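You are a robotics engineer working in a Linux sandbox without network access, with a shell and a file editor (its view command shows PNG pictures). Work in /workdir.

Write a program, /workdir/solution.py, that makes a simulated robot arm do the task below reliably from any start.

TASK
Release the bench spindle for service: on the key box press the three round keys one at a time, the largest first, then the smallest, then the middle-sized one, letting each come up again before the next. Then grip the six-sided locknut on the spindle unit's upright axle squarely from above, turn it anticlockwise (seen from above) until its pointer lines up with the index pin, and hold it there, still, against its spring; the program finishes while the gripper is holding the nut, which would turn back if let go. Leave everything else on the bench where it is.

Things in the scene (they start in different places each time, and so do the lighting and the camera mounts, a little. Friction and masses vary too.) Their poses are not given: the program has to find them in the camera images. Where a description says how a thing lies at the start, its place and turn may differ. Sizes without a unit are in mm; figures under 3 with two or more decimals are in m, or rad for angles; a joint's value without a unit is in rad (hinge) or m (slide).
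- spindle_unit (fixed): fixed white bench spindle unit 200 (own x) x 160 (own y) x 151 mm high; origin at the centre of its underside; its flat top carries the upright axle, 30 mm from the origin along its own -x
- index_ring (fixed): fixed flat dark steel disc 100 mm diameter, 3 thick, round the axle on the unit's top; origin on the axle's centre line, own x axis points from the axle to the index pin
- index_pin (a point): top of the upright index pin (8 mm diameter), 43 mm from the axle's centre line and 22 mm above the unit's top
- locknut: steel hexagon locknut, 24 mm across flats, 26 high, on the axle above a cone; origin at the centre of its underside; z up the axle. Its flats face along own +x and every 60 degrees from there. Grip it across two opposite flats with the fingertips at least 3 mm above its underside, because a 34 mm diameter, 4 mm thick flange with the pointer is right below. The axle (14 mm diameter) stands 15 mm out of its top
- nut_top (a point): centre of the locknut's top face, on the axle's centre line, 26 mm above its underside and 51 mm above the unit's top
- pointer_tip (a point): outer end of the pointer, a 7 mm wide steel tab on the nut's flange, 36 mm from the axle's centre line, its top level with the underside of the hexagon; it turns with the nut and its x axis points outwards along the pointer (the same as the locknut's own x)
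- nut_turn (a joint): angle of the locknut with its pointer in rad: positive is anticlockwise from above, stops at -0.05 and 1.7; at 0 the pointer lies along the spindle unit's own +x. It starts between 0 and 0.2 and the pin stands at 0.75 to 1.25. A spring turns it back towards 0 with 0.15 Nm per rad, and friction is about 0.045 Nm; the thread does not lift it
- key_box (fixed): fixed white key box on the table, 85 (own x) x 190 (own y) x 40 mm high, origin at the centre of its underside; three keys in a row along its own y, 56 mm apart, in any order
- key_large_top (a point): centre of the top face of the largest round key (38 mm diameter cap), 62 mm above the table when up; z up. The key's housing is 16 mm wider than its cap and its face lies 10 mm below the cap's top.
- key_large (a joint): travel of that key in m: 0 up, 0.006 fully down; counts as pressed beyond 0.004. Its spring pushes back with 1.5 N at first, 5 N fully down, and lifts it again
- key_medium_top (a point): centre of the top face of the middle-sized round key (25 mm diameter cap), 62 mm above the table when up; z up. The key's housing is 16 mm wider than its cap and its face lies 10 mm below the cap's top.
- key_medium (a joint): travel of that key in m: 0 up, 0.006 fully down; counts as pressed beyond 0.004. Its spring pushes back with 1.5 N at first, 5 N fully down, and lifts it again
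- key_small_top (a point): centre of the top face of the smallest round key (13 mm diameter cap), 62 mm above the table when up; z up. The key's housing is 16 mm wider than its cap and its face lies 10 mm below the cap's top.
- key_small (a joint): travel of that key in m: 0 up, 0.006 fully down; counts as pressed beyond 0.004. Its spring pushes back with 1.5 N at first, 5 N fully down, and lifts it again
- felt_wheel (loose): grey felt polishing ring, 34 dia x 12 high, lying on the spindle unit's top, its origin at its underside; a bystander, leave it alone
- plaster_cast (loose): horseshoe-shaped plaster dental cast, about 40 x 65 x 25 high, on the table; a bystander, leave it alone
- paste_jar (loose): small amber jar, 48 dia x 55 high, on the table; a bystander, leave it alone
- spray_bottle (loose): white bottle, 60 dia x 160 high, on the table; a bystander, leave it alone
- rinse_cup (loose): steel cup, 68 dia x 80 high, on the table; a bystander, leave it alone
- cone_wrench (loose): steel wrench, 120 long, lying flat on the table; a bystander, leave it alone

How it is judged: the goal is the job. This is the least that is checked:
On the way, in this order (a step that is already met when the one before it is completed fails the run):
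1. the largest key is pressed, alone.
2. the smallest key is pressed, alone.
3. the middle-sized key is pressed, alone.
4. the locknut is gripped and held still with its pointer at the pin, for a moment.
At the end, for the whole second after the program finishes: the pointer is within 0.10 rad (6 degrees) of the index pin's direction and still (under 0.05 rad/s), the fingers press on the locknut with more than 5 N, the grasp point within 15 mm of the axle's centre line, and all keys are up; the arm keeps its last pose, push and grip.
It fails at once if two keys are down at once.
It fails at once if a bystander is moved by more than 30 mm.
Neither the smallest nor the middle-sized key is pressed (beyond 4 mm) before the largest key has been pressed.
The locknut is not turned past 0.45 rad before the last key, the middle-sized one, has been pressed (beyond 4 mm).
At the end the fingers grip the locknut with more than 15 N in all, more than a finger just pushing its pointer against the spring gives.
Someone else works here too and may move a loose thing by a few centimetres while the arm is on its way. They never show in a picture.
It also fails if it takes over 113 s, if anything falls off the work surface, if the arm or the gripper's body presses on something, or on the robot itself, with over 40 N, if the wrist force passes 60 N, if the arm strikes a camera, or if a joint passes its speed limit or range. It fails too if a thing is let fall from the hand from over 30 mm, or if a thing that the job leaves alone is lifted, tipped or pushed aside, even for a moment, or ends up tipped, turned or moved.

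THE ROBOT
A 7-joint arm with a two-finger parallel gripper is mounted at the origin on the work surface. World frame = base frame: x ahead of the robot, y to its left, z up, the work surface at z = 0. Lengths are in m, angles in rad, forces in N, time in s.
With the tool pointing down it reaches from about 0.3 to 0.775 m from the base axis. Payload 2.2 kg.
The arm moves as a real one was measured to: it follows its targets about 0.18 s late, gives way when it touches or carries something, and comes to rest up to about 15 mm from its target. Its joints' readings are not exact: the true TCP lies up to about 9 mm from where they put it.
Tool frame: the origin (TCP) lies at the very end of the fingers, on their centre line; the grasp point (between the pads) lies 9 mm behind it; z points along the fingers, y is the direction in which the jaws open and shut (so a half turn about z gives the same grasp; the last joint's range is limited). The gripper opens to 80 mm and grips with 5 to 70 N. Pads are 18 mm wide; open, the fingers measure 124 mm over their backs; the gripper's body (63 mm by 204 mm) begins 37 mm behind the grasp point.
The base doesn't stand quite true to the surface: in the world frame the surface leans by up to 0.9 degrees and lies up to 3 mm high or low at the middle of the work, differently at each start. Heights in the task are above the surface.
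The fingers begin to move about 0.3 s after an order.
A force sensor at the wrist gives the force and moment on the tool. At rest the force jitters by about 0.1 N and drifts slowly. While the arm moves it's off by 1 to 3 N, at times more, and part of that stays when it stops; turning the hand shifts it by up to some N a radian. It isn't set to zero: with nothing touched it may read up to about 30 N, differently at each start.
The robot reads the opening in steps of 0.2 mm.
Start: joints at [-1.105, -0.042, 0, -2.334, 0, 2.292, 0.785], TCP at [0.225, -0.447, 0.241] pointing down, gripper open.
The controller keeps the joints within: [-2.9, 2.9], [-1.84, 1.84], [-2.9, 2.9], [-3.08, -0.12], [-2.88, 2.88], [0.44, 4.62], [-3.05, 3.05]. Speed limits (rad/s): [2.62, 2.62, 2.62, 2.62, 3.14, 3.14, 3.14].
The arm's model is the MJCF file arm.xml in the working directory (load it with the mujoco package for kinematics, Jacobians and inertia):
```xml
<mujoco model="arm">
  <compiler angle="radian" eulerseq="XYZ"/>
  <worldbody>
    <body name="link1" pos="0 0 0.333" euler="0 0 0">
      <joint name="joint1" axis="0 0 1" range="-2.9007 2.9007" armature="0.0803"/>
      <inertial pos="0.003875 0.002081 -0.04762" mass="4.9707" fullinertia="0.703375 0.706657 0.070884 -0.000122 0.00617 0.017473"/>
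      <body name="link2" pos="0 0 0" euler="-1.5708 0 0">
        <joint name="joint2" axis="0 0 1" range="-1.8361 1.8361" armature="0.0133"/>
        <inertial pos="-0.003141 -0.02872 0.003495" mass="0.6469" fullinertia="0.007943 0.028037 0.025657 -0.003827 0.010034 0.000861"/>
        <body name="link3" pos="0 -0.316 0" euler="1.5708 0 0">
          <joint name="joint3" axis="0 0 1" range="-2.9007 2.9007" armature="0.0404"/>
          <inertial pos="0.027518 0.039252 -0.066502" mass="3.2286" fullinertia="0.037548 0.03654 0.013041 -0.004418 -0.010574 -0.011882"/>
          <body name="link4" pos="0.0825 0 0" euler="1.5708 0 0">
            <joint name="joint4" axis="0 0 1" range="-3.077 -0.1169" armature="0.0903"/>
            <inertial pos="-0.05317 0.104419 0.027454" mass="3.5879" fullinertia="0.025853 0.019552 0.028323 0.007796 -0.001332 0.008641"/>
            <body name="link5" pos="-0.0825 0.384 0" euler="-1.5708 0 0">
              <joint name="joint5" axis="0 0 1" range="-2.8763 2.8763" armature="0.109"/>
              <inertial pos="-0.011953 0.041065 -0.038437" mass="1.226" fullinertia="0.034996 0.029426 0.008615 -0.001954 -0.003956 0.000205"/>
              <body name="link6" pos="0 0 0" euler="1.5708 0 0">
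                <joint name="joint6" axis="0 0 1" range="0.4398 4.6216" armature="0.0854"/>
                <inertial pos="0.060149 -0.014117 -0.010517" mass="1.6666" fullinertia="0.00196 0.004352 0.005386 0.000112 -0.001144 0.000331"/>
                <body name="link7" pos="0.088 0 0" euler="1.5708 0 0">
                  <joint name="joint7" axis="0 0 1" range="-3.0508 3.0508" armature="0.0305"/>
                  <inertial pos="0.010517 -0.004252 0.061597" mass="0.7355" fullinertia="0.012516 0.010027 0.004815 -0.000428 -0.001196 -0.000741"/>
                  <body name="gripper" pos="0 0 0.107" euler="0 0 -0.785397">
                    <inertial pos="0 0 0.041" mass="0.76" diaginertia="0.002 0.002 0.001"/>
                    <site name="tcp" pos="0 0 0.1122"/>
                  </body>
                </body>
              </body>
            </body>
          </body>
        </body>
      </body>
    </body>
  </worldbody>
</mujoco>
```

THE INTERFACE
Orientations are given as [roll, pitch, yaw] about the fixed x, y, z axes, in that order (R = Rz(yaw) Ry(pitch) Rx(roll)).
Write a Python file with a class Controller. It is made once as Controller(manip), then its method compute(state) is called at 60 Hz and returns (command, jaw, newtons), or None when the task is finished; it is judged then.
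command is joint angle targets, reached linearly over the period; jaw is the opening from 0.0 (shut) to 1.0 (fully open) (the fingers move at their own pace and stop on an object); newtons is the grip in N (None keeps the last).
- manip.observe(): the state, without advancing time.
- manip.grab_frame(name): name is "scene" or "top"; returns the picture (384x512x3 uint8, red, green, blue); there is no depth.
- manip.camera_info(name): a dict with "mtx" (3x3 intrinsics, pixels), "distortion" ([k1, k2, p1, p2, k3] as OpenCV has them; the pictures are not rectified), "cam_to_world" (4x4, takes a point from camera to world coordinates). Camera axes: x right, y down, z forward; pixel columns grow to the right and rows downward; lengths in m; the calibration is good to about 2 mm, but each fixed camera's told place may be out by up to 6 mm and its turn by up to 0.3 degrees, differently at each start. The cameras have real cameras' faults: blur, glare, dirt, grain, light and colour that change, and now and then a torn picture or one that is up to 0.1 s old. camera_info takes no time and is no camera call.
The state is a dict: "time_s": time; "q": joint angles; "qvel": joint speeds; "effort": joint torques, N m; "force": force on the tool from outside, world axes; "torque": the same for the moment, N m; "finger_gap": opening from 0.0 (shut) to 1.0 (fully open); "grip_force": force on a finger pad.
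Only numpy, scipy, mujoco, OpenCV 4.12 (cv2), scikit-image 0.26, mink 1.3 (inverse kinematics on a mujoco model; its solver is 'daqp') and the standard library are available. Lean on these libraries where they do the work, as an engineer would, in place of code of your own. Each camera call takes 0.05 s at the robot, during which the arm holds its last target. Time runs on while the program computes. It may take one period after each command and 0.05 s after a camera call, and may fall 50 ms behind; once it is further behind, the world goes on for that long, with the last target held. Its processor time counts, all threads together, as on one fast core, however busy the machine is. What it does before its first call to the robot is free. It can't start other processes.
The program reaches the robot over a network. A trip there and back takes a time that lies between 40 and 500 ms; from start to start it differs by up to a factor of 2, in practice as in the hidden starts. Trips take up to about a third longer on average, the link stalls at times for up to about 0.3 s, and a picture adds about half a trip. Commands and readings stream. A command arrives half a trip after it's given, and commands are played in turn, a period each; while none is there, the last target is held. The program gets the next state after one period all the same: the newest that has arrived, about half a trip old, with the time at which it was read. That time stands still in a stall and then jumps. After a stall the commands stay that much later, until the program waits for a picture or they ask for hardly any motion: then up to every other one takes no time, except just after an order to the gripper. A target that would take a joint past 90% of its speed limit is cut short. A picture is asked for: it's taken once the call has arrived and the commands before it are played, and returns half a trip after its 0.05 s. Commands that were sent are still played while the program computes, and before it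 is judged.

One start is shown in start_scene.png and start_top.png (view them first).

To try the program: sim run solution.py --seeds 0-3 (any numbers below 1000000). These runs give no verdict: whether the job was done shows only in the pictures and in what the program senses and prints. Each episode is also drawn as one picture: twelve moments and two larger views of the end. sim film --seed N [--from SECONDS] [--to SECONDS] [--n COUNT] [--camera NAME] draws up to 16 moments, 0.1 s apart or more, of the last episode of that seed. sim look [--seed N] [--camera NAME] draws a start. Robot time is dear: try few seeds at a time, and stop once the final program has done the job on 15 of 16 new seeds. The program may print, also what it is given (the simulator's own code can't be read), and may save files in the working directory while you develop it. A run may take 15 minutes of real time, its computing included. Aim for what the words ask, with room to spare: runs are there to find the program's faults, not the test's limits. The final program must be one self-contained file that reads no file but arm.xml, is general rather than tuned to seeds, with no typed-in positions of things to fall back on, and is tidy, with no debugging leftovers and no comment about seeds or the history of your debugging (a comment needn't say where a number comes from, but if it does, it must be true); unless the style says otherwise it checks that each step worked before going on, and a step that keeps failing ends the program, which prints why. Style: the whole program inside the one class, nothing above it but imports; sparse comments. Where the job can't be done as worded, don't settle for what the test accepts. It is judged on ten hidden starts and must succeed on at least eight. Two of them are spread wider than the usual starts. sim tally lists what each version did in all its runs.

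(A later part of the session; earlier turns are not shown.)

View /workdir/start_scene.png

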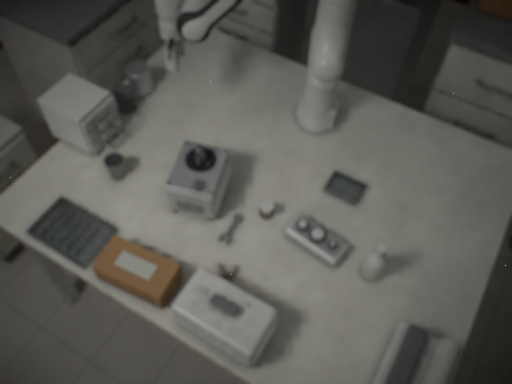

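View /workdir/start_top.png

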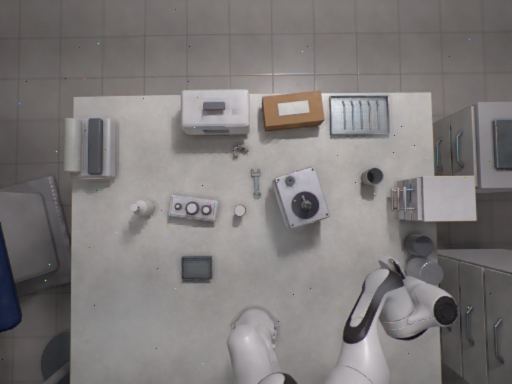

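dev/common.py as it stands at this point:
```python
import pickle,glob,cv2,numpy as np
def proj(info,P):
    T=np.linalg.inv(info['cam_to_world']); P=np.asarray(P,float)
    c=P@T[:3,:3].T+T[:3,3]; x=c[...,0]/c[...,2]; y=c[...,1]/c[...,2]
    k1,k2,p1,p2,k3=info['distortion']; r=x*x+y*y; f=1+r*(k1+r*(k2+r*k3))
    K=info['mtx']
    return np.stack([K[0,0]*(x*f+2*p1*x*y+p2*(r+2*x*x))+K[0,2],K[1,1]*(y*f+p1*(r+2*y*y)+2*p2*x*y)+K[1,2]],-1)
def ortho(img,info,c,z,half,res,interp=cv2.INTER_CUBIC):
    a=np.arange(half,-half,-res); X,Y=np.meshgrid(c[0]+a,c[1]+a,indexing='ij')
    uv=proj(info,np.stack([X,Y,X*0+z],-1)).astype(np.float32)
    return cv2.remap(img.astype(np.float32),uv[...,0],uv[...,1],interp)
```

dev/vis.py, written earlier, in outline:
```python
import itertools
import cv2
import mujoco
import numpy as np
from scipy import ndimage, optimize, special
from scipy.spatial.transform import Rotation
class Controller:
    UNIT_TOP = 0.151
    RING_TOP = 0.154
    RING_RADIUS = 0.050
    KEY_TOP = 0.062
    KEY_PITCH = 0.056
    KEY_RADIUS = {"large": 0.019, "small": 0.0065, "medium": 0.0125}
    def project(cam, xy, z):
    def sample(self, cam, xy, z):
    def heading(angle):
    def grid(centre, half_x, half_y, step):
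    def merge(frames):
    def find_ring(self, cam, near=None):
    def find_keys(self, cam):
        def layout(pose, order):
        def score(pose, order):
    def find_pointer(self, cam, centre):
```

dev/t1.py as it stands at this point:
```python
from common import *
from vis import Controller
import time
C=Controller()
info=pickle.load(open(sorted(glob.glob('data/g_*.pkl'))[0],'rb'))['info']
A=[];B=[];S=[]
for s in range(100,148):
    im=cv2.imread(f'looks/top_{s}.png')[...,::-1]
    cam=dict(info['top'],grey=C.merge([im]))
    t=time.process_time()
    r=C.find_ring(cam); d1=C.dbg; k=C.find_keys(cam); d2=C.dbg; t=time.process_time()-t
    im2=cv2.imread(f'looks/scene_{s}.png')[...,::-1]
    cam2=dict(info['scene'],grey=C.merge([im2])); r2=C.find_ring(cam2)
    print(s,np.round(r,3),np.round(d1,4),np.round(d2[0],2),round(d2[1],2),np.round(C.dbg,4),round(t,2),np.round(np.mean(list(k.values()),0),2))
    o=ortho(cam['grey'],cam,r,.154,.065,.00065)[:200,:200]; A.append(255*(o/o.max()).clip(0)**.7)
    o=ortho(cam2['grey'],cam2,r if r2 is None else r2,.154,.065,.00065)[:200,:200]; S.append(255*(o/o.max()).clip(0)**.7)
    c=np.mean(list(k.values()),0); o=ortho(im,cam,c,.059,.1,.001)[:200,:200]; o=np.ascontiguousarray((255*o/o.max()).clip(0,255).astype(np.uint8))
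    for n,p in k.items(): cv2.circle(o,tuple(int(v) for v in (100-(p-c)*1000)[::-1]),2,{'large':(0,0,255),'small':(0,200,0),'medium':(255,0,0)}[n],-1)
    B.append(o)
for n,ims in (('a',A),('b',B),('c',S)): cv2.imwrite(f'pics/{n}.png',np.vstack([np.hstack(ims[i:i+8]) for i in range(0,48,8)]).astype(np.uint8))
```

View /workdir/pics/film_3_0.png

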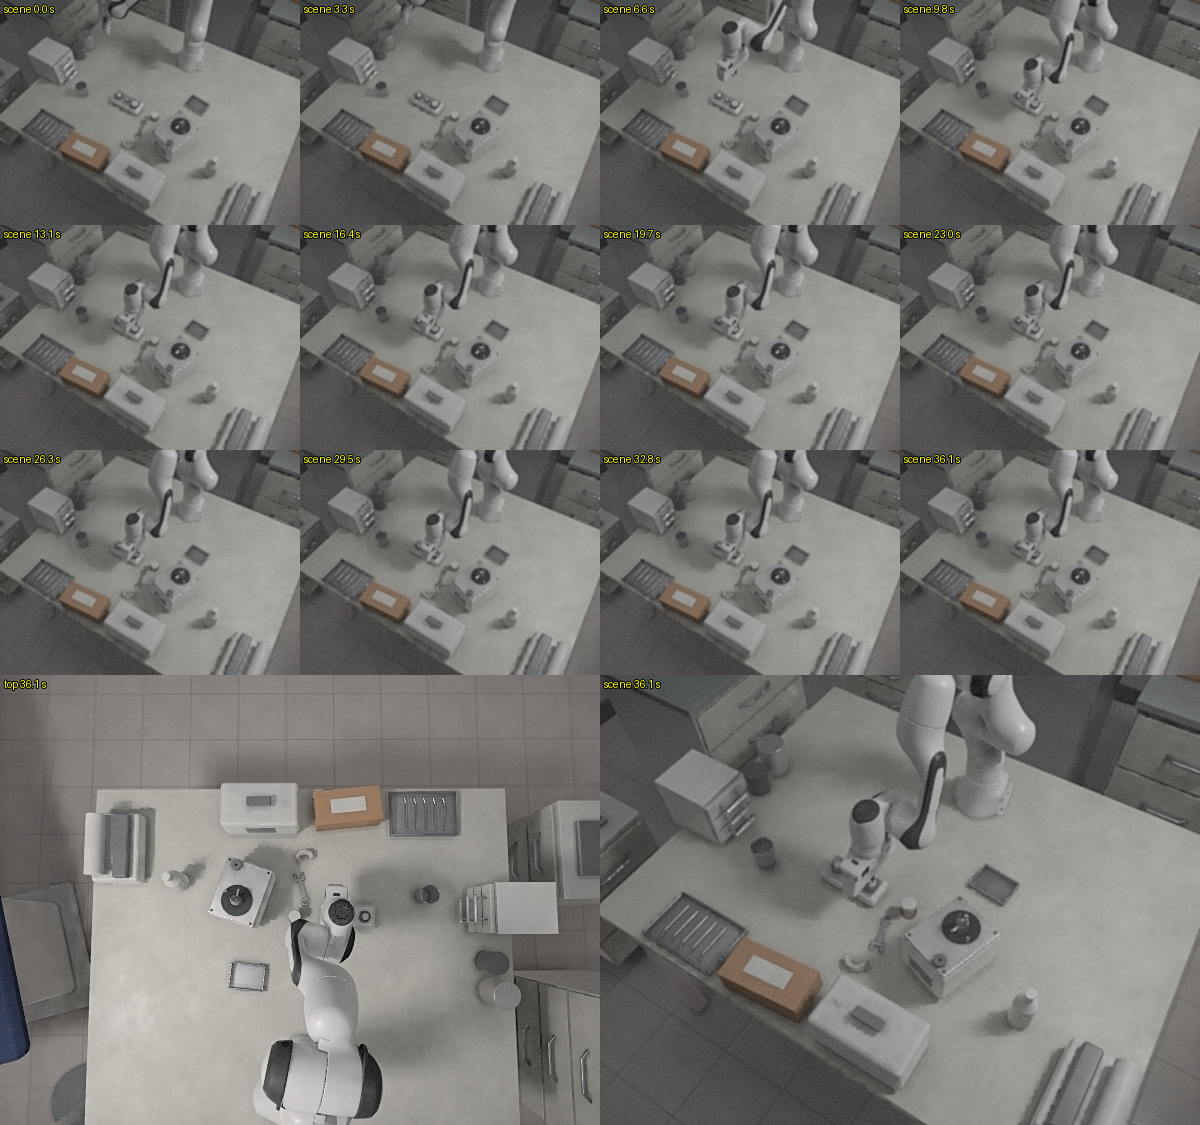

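```bash
cd /workdir; cat > dev/id.py <<'E'
import pickle,glob,numpy as np,mujoco
from scipy.optimize import nnls
np.set_printoptions(linewidth=200,suppress=True,precision=2)
L=pickle.load(open(sorted(glob.glob('data/e_*.pkl'))[0],'rb'))
m=mujoco.MjModel.from_xml_path('arm.xml');d=mujoco.MjData(m)
Js=[];E=[]
for l in L:
    d.qpos[:]=l['q'];mujoco.mj_forward(m,d);J=np.zeros((6,7));mujoco.mj_jacSite(m,d,J[:3],J[3:],0);Js.append(J);E.append(l['effort']-d.qfrc_bias)
E=np.array(E);V=np.array([l['qvel'] for l in L])
for lag in(20,25,30,35,40,45):
    A=[];b=[]
    for i in range(420,len(L)):
        dq=L[i-lag]['cmd']-L[i]['q'];J=Js[i]
        A.append(np.c_[np.diag(dq),J[:3].T@J[:3]@dq,J[3:].T@J[3:]@dq,np.eye(7)]);b.append(E[i])
    A=np.vstack(A);b=np.hstack(b);x=np.linalg.lstsq(A,b)[0];print(lag,x,(A@x-b).std())
for i in range(360,len(L)-8,30):
    J=Js[i];dq=L[i-36]['cmd']-L[i]['q']
    print('%.1f'%L[i]['time_s'],E[i-5:i+5].mean(0),(np.diag([40,30,50,25,35,25,10])+J.T@np.diag([400]*3+[15]*3)@J)@dq,np.round((L[i+4]['q']-L[i-4]['q'])*7500))
E
python3 dev/id.py
```

```text
20 [  43.15   40.58   37.93   16.28 -217.49   21.36    8.01  303.82   14.52   -0.4     0.05   -0.42   -0.31   -0.03    0.04    0.08] 0.15793668931577864
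25 [  44.33   38.96   39.89   18.3  -268.29   22.54    9.36  324.05   14.06   -0.35    0.02   -0.37   -0.24   -0.05    0.04    0.1 ] 0.10546606442175786
30 [  45.62   37.61   40.86   20.12 -330.74   23.46   10.6   339.06   13.44   -0.31    0.     -0.32   -0.2    -0.07    0.04    0.12] 0.07795704440252757
35 [  46.93   36.79   40.64   21.52 -411.84   24.05   11.52  347.21   12.37   -0.28    0.     -0.29   -0.18   -0.11    0.04    0.12] 0.10117860949195884
40 [  48.26   36.78   38.88   22.26 -511.47   24.16   12.16  346.53   10.73   -0.25    0.02   -0.28   -0.18   -0.16    0.05    0.1 ] 0.1546199863866977
45 [  49.67   37.79   35.62   22.11 -613.02   23.7    12.76  335.6     8.68   -0.23    0.05   -0.29   -0.22   -0.22    0.05    0.07] 0.21665758391405932
7.8 [ 0.18 -0.1  -0.95 -0.92 -0.36  0.32 -0.53] [ 0.39 -0.41 -0.78 -0.14 -0.37  0.23 -0.66] [  0. 315.  -0. -17.  -0. 327.  -0.]
8.3 [ 0.16  0.47 -1.   -0.77 -0.37  0.3  -0.53] [ 0.35  0.49 -0.84 -0.62 -0.38  0.32 -0.66] [-0.  5. -0. -0. -0. 11. -0.]
8.8 [ 0.16  0.57 -1.   -0.81 -0.38  0.3  -0.53] [ 0.35  0.57 -0.84 -0.7  -0.38  0.28 -0.66] [ 0.  0.  0. -0. -0.  0.  0.]
9.3 [ 0.16  0.57 -1.   -0.81 -0.38  0.29 -0.53] [ 0.35  0.57 -0.84 -0.7  -0.38  0.28 -0.66] [-0. -0.  0. -0.  0.  0. -0.]
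9.8 [ 0.16  0.57 -1.   -0.81 -0.37  0.3  -0.53] [ 0.35  0.57 -0.84 -0.7  -0.38  0.28 -0.66] [-0.  0.  0. -0. -0. -0. -0.]
10.3 [ 0.12  1.05 -1.17 -1.44 -0.4   0.31 -0.55] [ 0.24  0.62 -0.71 -0.77 -0.28  0.18 -0.48] [  41.    3.  -56.   -8.   -0.   43. -125.]
10.8 [ 0.21  1.02 -1.04 -1.49 -0.38  0.3  -0.54] [ 0.44  1.11 -0.86 -1.47 -0.39  0.2  -0.67] [ 2. -0. -1.  0.  0.  0. -1.]
11.3 [ 0.23  1.03 -1.03 -1.49 -0.38  0.3  -0.53] [ 0.42  1.11 -0.86 -1.47 -0.39  0.2  -0.66] [-0. -0. -0. -0.  0.  0. -0.]
11.8 [ 0.25  1.19 -1.02 -1.67 -0.38  0.3  -0.53] [ 0.41  1.03 -0.85 -1.35 -0.39  0.21 -0.66] [  4.   2.  -4. -21.  -0.  21.  -0.]
12.3 [ 0.23  0.99 -1.03 -1.47 -0.38  0.3  -0.53] [ 0.42  1.08 -0.87 -1.45 -0.39  0.2  -0.66] [ 0.  0. -0.  0. -0.  0.  0.]
12.8 [ 0.23  0.99 -1.03 -1.47 -0.39  0.3  -0.53] [ 0.42  1.08 -0.87 -1.45 -0.39  0.2  -0.66] [-0.  0.  0. -0. -0.  0. -0.]
13.3 [ 0.25  1.   -1.02 -1.33 -0.38  0.3  -0.52] [ 0.42  1.08 -0.87 -1.45 -0.39  0.2  -0.66] [ 1. -0. -0.  0.  0.  1.  0.]
13.8 [ 0.23  1.07 -1.03 -0.14 -0.36  0.31 -0.48] [ 0.39  0.98 -0.89 -0.31 -0.37  0.36 -0.61] [ 4.  1.  0.  0. -0.  3.  0.]
14.3 [ 0.23  1.07 -1.03  1.02 -0.34  0.3  -0.43] [ 0.38  0.78 -0.9   1.12 -0.34  0.57 -0.57] [ 4.  5. -0.  7. -0.  1. -0.]
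14.8 [ 0.21  1.05 -1.04  0.9  -0.31  0.09 -0.39] [ 0.38  0.87 -0.91  1.26 -0.32  0.38 -0.52] [ 3. 19. -0. 24.  0. -0.  0.]
15.3 [ 0.23  1.05 -1.03  0.97 -0.32  0.09 -0.39] [ 0.4   0.77 -0.89  1.27 -0.32  0.35 -0.51] [-0.  0. -0.  0. -0. -0. -0.]
15.8 [ 0.12  1.   -1.03  0.08 -0.32  0.05 -0.42] [ 0.35  0.84 -0.87  0.64 -0.32  0.24 -0.53] [-0. -0. -3. -0. -0. -0.  0.]
16.3 [-0.02  0.93 -1.03 -1.15 -0.33  0.01 -0.45] [ 0.23  0.99 -0.86 -0.81 -0.34 -0.03 -0.57] [-0. -0. -2.  0.  0.  0.  0.]
16.8 [-0.15  0.32 -1.03 -1.5  -0.34  0.2  -0.49] [ 0.1   0.63 -0.84 -1.5  -0.36 -0.02 -0.61] [ -0.   0.  -2. -17.   0.  -0.  -0.]
17.3 [-0.19  0.02 -1.03 -1.49 -0.34  0.31 -0.5 ] [ 0.02  0.15 -0.85 -1.49 -0.37  0.13 -0.63] [ 0. -0. -0. -0. -0. -0.  0.]
17.8 [ 0.22 -0.01 -0.72 -1.53 -0.36  0.3  -0.47] [ 0.06  0.14 -0.82 -1.49 -0.36  0.14 -0.63] [ 1. -0.  0. -2. -0.  1. -0.]
18.3 [ 0.21 -0.19 -0.73 -1.51 -0.24  0.3  -0.23] [ 0.33 -0.01 -0.64 -1.5  -0.26  0.13 -0.42] [19. -0. -0. -4.  0.  4.  0.]
18.8 [ 0.23 -0.34 -0.75 -1.51 -0.13  0.3  -0.  ] [ 0.33 -0.16 -0.66 -1.51 -0.13  0.12 -0.19] [18. -0.  0. -4. -0.  3. -0.]
19.3 [ 0.12 -0.47 -0.87 -1.5  -0.04  0.31  0.17] [ 0.43 -0.29 -0.61 -1.53 -0.02  0.11  0.03] [ 6. -0. -0. -1. -0.  1.  0.]
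19.8 [ 0.16 -0.46 -0.85 -1.51 -0.05  0.3   0.16] [ 0.39 -0.3  -0.63 -1.52 -0.02  0.11  0.03] [ 0. -0.  0. -0.  0.  0. -0.]
20.3 [-0.58 -0.44 -1.01 -1.31 -0.07  0.3   0.  ] [-0.09 -0.3  -0.73 -1.37 -0.06  0.13 -0.07] [ -0.   0. -13.   0.  -0.   0.  -0.]
20.8 [-1.27 -0.41 -1.02 -1.09 -0.12  0.3  -0.18] [-0.74 -0.31 -0.71 -1.12 -0.14  0.16 -0.26] [ -0.   0. -11.   0.  -0.   0.  -0.]
21.3 [-1.32 -0.39 -1.   -0.86 -0.22  0.3  -0.41] [-0.97 -0.32 -0.7  -0.85 -0.25  0.2  -0.48] [-18.  -0.  -0.  -0.   0.   0.  -0.]
21.8 [-1.28 -0.38 -0.94 -0.83 -0.23  0.31 -0.43] [-1.03 -0.33 -0.73 -0.74 -0.29  0.22 -0.55] [-0.  0.  0.  0. -0.  0. -0.]
22.3 [-1.29  0.22 -0.94 -1.15 -0.23  0.3  -0.43] [-1.03 -0.04 -0.74 -0.92 -0.3   0.2  -0.55] [-0.  0.  0.  0. -0.  4. -0.]
22.8 [-1.3   1.17 -0.95 -1.54 -0.23  0.3  -0.43] [-1.04  1.07 -0.74 -1.47 -0.3   0.18 -0.56] [-0.  7.  0. -5. -0. 14. -0.]
23.3 [-1.3   1.05 -0.95 -1.45 -0.23  0.3  -0.43] [-1.04  1.08 -0.74 -1.37 -0.29  0.2  -0.56] [ 0. 20. -0. -0.  0. 20.  0.]
23.8 [-1.3   1.08 -0.95 -1.4  -0.23  0.3  -0.43] [-1.04  1.08 -0.75 -1.31 -0.29  0.21 -0.56] [ 0. 18.  0. -0. -0. 18.  0.]
24.3 [-1.3   1.07 -0.95 -1.33 -0.23  0.31 -0.43] [-1.03  1.07 -0.75 -1.23 -0.29  0.22 -0.56] [-0. 20.  0.  0.  0. 20.  0.]
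24.8 [-1.3   1.08 -0.96 -1.25 -0.22  0.31 -0.43] [-1.03  1.06 -0.75 -1.14 -0.28  0.23 -0.56] [-0. 20.  0. -0.  0. 20. -0.]
25.3 [-1.3   1.08 -0.96 -1.16 -0.23  0.3  -0.43] [-1.03  1.05 -0.76 -1.03 -0.28  0.24 -0.56] [ 0. 21. -0. -0. -0. 21. -0.]
25.8 [-1.3   1.08 -0.96 -1.05 -0.22  0.3  -0.43] [-1.03  1.03 -0.76 -0.92 -0.28  0.26 -0.56] [ 0. 20.  0. -0. -0. 20.  0.]
26.3 [-1.3   1.62 -0.97 -1.19 -0.22  0.33 -0.42] [-1.03  1.33 -0.77 -0.97 -0.28  0.28 -0.56] [ 0.  1. -0. -0.  0.  1.  0.]
26.8 [-1.3   2.07 -0.97 -1.36 -0.22  0.3  -0.43] [-1.03  1.91 -0.77 -1.2  -0.28  0.26 -0.56] [-0. 11.  0.  0.  0. 14.  0.]
27.3 [-1.31  2.49 -0.98 -1.49 -0.22  0.28 -0.43] [-1.04  2.46 -0.78 -1.41 -0.27  0.23 -0.56] [ 0.  7.  0.  0. -0.  9. -0.]
27.8 [-1.33  2.89 -1.   -1.63 -0.22  0.26 -0.43] [-1.06  3.2  -0.8  -1.69 -0.27  0.24 -0.56] [ 0. 13.  0.  0.  0. 17.  0.]
28.3 [-1.33  4.   -1.01 -2.02 -0.22  0.34 -0.42] [-1.07  4.16 -0.82 -2.06 -0.27  0.28 -0.56] [-0.  1. -0. -0. -0.  1.  0.]
28.8 [-1.35  5.08 -1.03 -2.37 -0.22  0.31 -0.43] [-1.08  5.25 -0.83 -2.45 -0.27  0.27 -0.56] [-0. -0.  0. -3.  0.  8.  0.]
29.3 [-1.36  6.16 -1.04 -2.71 -0.22  0.31 -0.42] [-1.09  6.34 -0.84 -2.83 -0.27  0.26 -0.56] [ 0.  0.  0. -2.  0.  5.  0.]
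29.8 [-1.36  6.69 -1.05 -2.89 -0.21  0.33 -0.43] [-1.1   6.77 -0.85 -2.97 -0.27  0.25 -0.56] [ 0. -0.  0.  0.  0.  0.  0.]
30.1 [-1.37  6.7  -1.04 -2.9  -0.23  0.32 -0.44] [-1.1   6.77 -0.85 -2.97 -0.27  0.25 -0.56] [-0. -0. -0.  0.  0. -0. -0.]
30.8 [-1.36  6.68 -1.05 -2.89 -0.21  0.33 -0.43] [-1.1   6.77 -0.85 -2.97 -0.27  0.25 -0.56] [ 0.  0. -0.  0. -0. -0. -0.]
31.3 [-1.36  5.09 -1.03 -2.32 -0.21  0.19 -0.42] [-1.09  5.69 -0.84 -2.58 -0.27  0.15 -0.55] [ 0. -0. -0. -0. -0.  0. -0.]
31.8 [-1.33  3.34 -1.02 -1.66 -0.21  0.04 -0.43] [-1.08  3.91 -0.84 -1.93 -0.27 -0.01 -0.55] [-0. -1. -0.  0. -0.  0.  0.]
32.3 [-1.32  1.54 -1.   -0.96 -0.21 -0.11 -0.42] [-1.07  2.13 -0.83 -1.25 -0.27 -0.16 -0.55] [-0. -1.  0. -0. -0. -1. -0.]
32.8 [-1.3  -0.08 -1.   -0.29 -0.21 -0.21 -0.42] [-1.06  0.37 -0.83 -0.52 -0.26 -0.28 -0.55] [ -0. -11.  -0.   0.   0. -13.   0.]
33.3 [-1.29 -0.59 -0.98 -0.25 -0.21 -0.4  -0.43] [-1.06 -0.23 -0.81 -0.49 -0.27 -0.47 -0.55] [  0. -18.  -0.  -0.   0. -11.  -0.]
33.8 [-1.28 -1.4  -0.97 -0.04 -0.22 -0.6  -0.43] [-1.05 -1.01 -0.8  -0.38 -0.27 -0.75 -0.55] [ -0. -24.   0.  -0.  -0. -23.   0.]
```

```bash
cd /workdir; cat > dev/v3.py <<'E'
from common import *
for f in sorted(glob.glob('data/g_*.pkl')):
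  d=pickle.load(open(f,'rb')); rows=[]
  for n in('top','scene'):
    rows.append(np.hstack([ortho(np.mean(d[n],0),d['info'][n],(.85,.1),z,.2,.001)[:400,:400] for z in (0,.07,.10,.13)]))
cv2.imwrite('pics/a.png',(np.vstack(rows)[...,::-1]*1.2).clip(0,255).astype(np.uint8))
E
python3 dev/v3.py
```

View /workdir/pics/a.png

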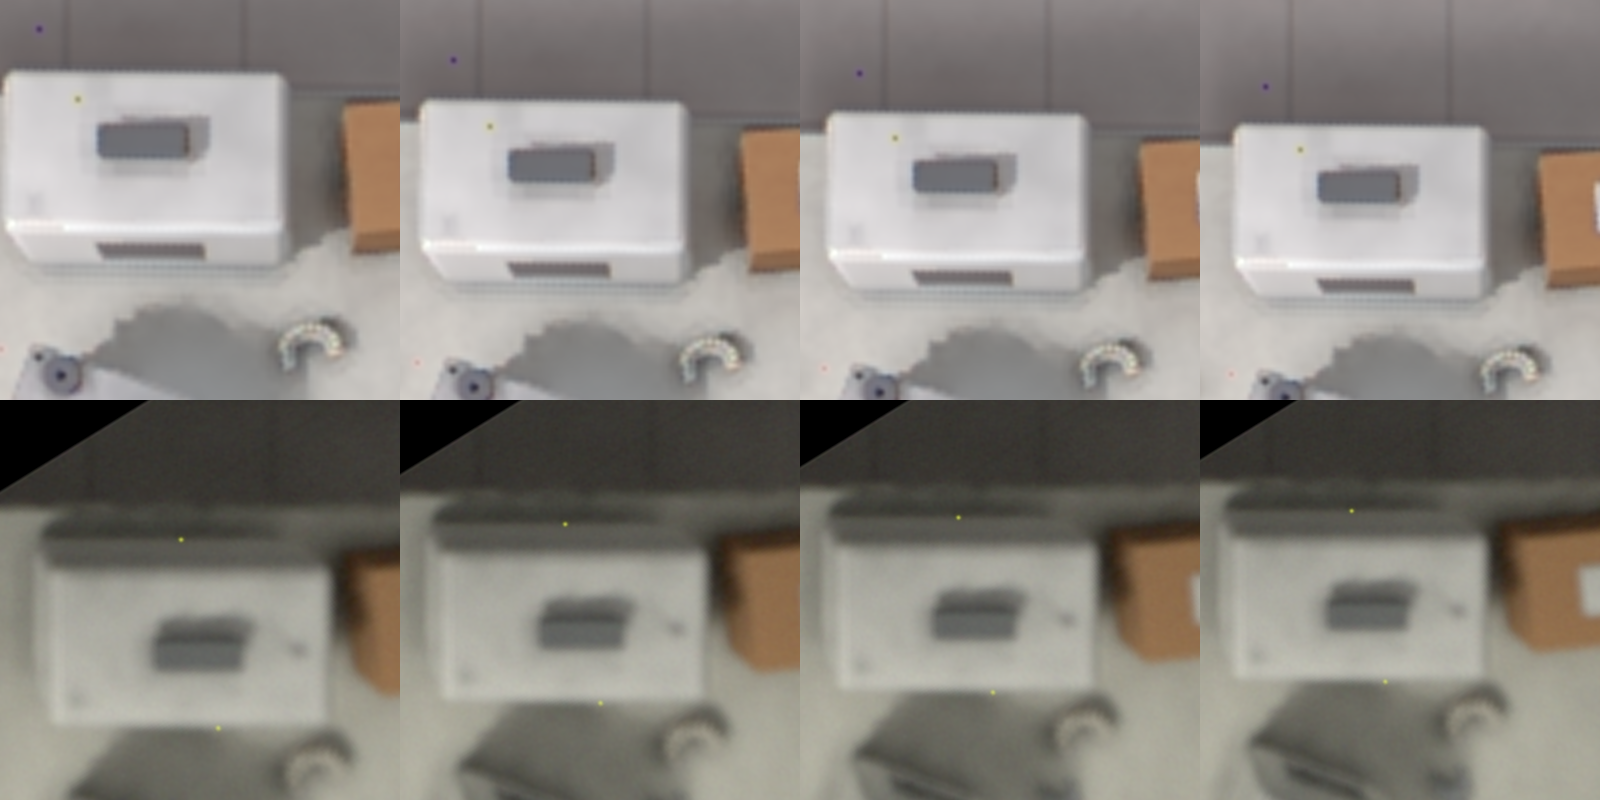

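```bash
cd /workdir; for s in $(seq 148 219); do p=$(sim look --seed $s --camera top | sed -n 's/picture: //p'); mv $p looks/top_$s.png; done
cat > dev/t3.py <<'E'
from common import *
from vis import Controller
C=Controller()
d=pickle.load(open(sorted(glob.glob('data/g_*.pkl'))[1],'rb')); info=d['info']
ref=dict(info['top'],grey=C.merge(d['top']))
def edge(cam):
    o=np.log(ortho(cam['grey'],cam,(.6,0),0,.85,.004)+10); o=cv2.GaussianBlur(o,(0,0),1)
    return np.minimum(np.hypot(cv2.Sobel(o,-1,1,0),cv2.Sobel(o,-1,0,1)),.4)
R=edge(ref)[100:200,30:-30]; out=[]
for s in range(100,220):
    im=cv2.imread(f'looks/top_{s}.png'); cam=dict(info['top'],grey=C.merge([im[...,::-1]]))
    k=C.find_keys(cam)
    if k is None: print(s,'no keys',C.dbg); continue
    loc=cv2.minMaxLoc(cv2.matchTemplate(edge(cam),R,cv2.TM_CCOEFF_NORMED))[3]; sh=np.array([loc[1]-100,loc[0]-30])*.004
    P=np.array(list(k.values())); c=P.mean(0); u=P[0]-P[1]; u/=np.linalg.norm(u); v=np.array([-u[1],u[0]])
    o=np.ascontiguousarray(ortho(im,cam,c,.10,.2,.0015)[:266,:266].clip(0,255).astype(np.uint8))
    Q=np.array([c+a*u*.0875+b*v*.102 for a,b in((1,1),(1,-1),(-1,-1),(-1,1))])
    cv2.polylines(o,[(133-(Q-c)/.0015)[:,::-1].astype(np.int32)],True,(0,0,255))
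    out.append((Q[:,0].max()+sh[0],*(c+sh),np.arctan(u[0]/u[1]),*(C.find_ring(cam)+sh),s,o))
A=np.array([o[:-1] for o in out]); np.set_printoptions(suppress=True,precision=3)
print(np.percentile(A,[0,5,50,90,95,100],axis=0))
ims=[o[-1] for o in sorted(out,key=lambda o:-o[0])[:12]]+[o[-1] for o in sorted(out,key=lambda o:-o[2])[:6]]+[o[-1] for o in sorted(out,key=lambda o:o[2])[:6]]
print(A[np.argsort(-A[:,0])[:12]],A[np.argsort(-A[:,2])[:6]],A[np.argsort(A[:,2])[:6]],sep='\n')
cv2.imwrite(f'pics/a.png',np.vstack([np.hstack(ims[i:i+6]) for i in range(0,24,6)]))
E
python3 dev/t3.py
```

View /workdir/pics/a.png

```text
[[  0.141   0.022  -0.489  -0.766   0.054  -0.408 100.   ]
 [  0.162   0.042  -0.443  -0.565   0.061  -0.385 105.95 ]
 [  0.266   0.147  -0.249  -0.      0.123   0.052 159.5  ]
 [  0.353   0.236   0.133   0.524   0.169   0.121 207.1  ]
 [  0.372   0.257   0.169   0.561   0.176   0.128 213.05 ]
 [  0.412   0.298   0.232   0.802   0.199   0.142 219.   ]]
[[  0.412   0.294   0.021  -0.216   0.144  -0.408 118.   ]
 [  0.406   0.298  -0.304   0.071   0.085   0.129 171.   ]
 [  0.396   0.288  -0.256  -0.071   0.091   0.052 136.   ]
 [  0.389   0.257   0.064   0.541   0.128  -0.361 160.   ]
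 [  0.387   0.266   0.006   0.252   0.178  -0.385 106.   ]
 [  0.374   0.259  -0.294  -0.161   0.173   0.048 137.   ]
 [  0.372   0.241   0.092  -0.467   0.096  -0.314 134.   ]
 [  0.37    0.236  -0.33   -0.766   0.128   0.092 165.   ]
 [  0.369   0.238  -0.252   0.483   0.07    0.055 214.   ]
 [  0.361   0.257   0.054   0.018   0.14   -0.378 147.   ]
 [  0.357   0.246   0.071  -0.107   0.06   -0.336 210.   ]
 [  0.356   0.229  -0.374   0.381   0.085   0.121 116.   ]]
[[  0.282   0.173   0.232  -0.084   0.111  -0.378 172.   ]
 [  0.304   0.187   0.213  -0.193   0.069  -0.339 180.   ]
 [  0.193   0.082   0.208  -0.112   0.136  -0.325 124.   ]
 [  0.323   0.202   0.204  -0.253   0.136  -0.299 158.   ]
 [  0.184   0.053   0.188  -0.509   0.091  -0.289 157.   ]
 [  0.16    0.042   0.179   0.215   0.15   -0.351 188.   ]]
[[  0.277   0.164  -0.489   0.143   0.143   0.07  206.   ]
 [  0.216   0.109  -0.488   0.054   0.123   0.124 154.   ]
 [  0.246   0.139  -0.484  -0.054   0.067   0.055 111.   ]
 [  0.141   0.03   -0.474  -0.107   0.141   0.127 105.   ]
 [  0.153   0.048  -0.452   0.035   0.072   0.046 149.   ]
 [  0.205   0.1    -0.448  -0.036   0.149   0.096 108.   ]]
/workdir/dev/t3.py:7: RuntimeWarning: invalid value encountered in log
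  o=np.log(ortho(cam['grey'],cam,(.6,0),0,.85,.004)+10); o=cv2.GaussianBlur(o,(0,0),1)
```

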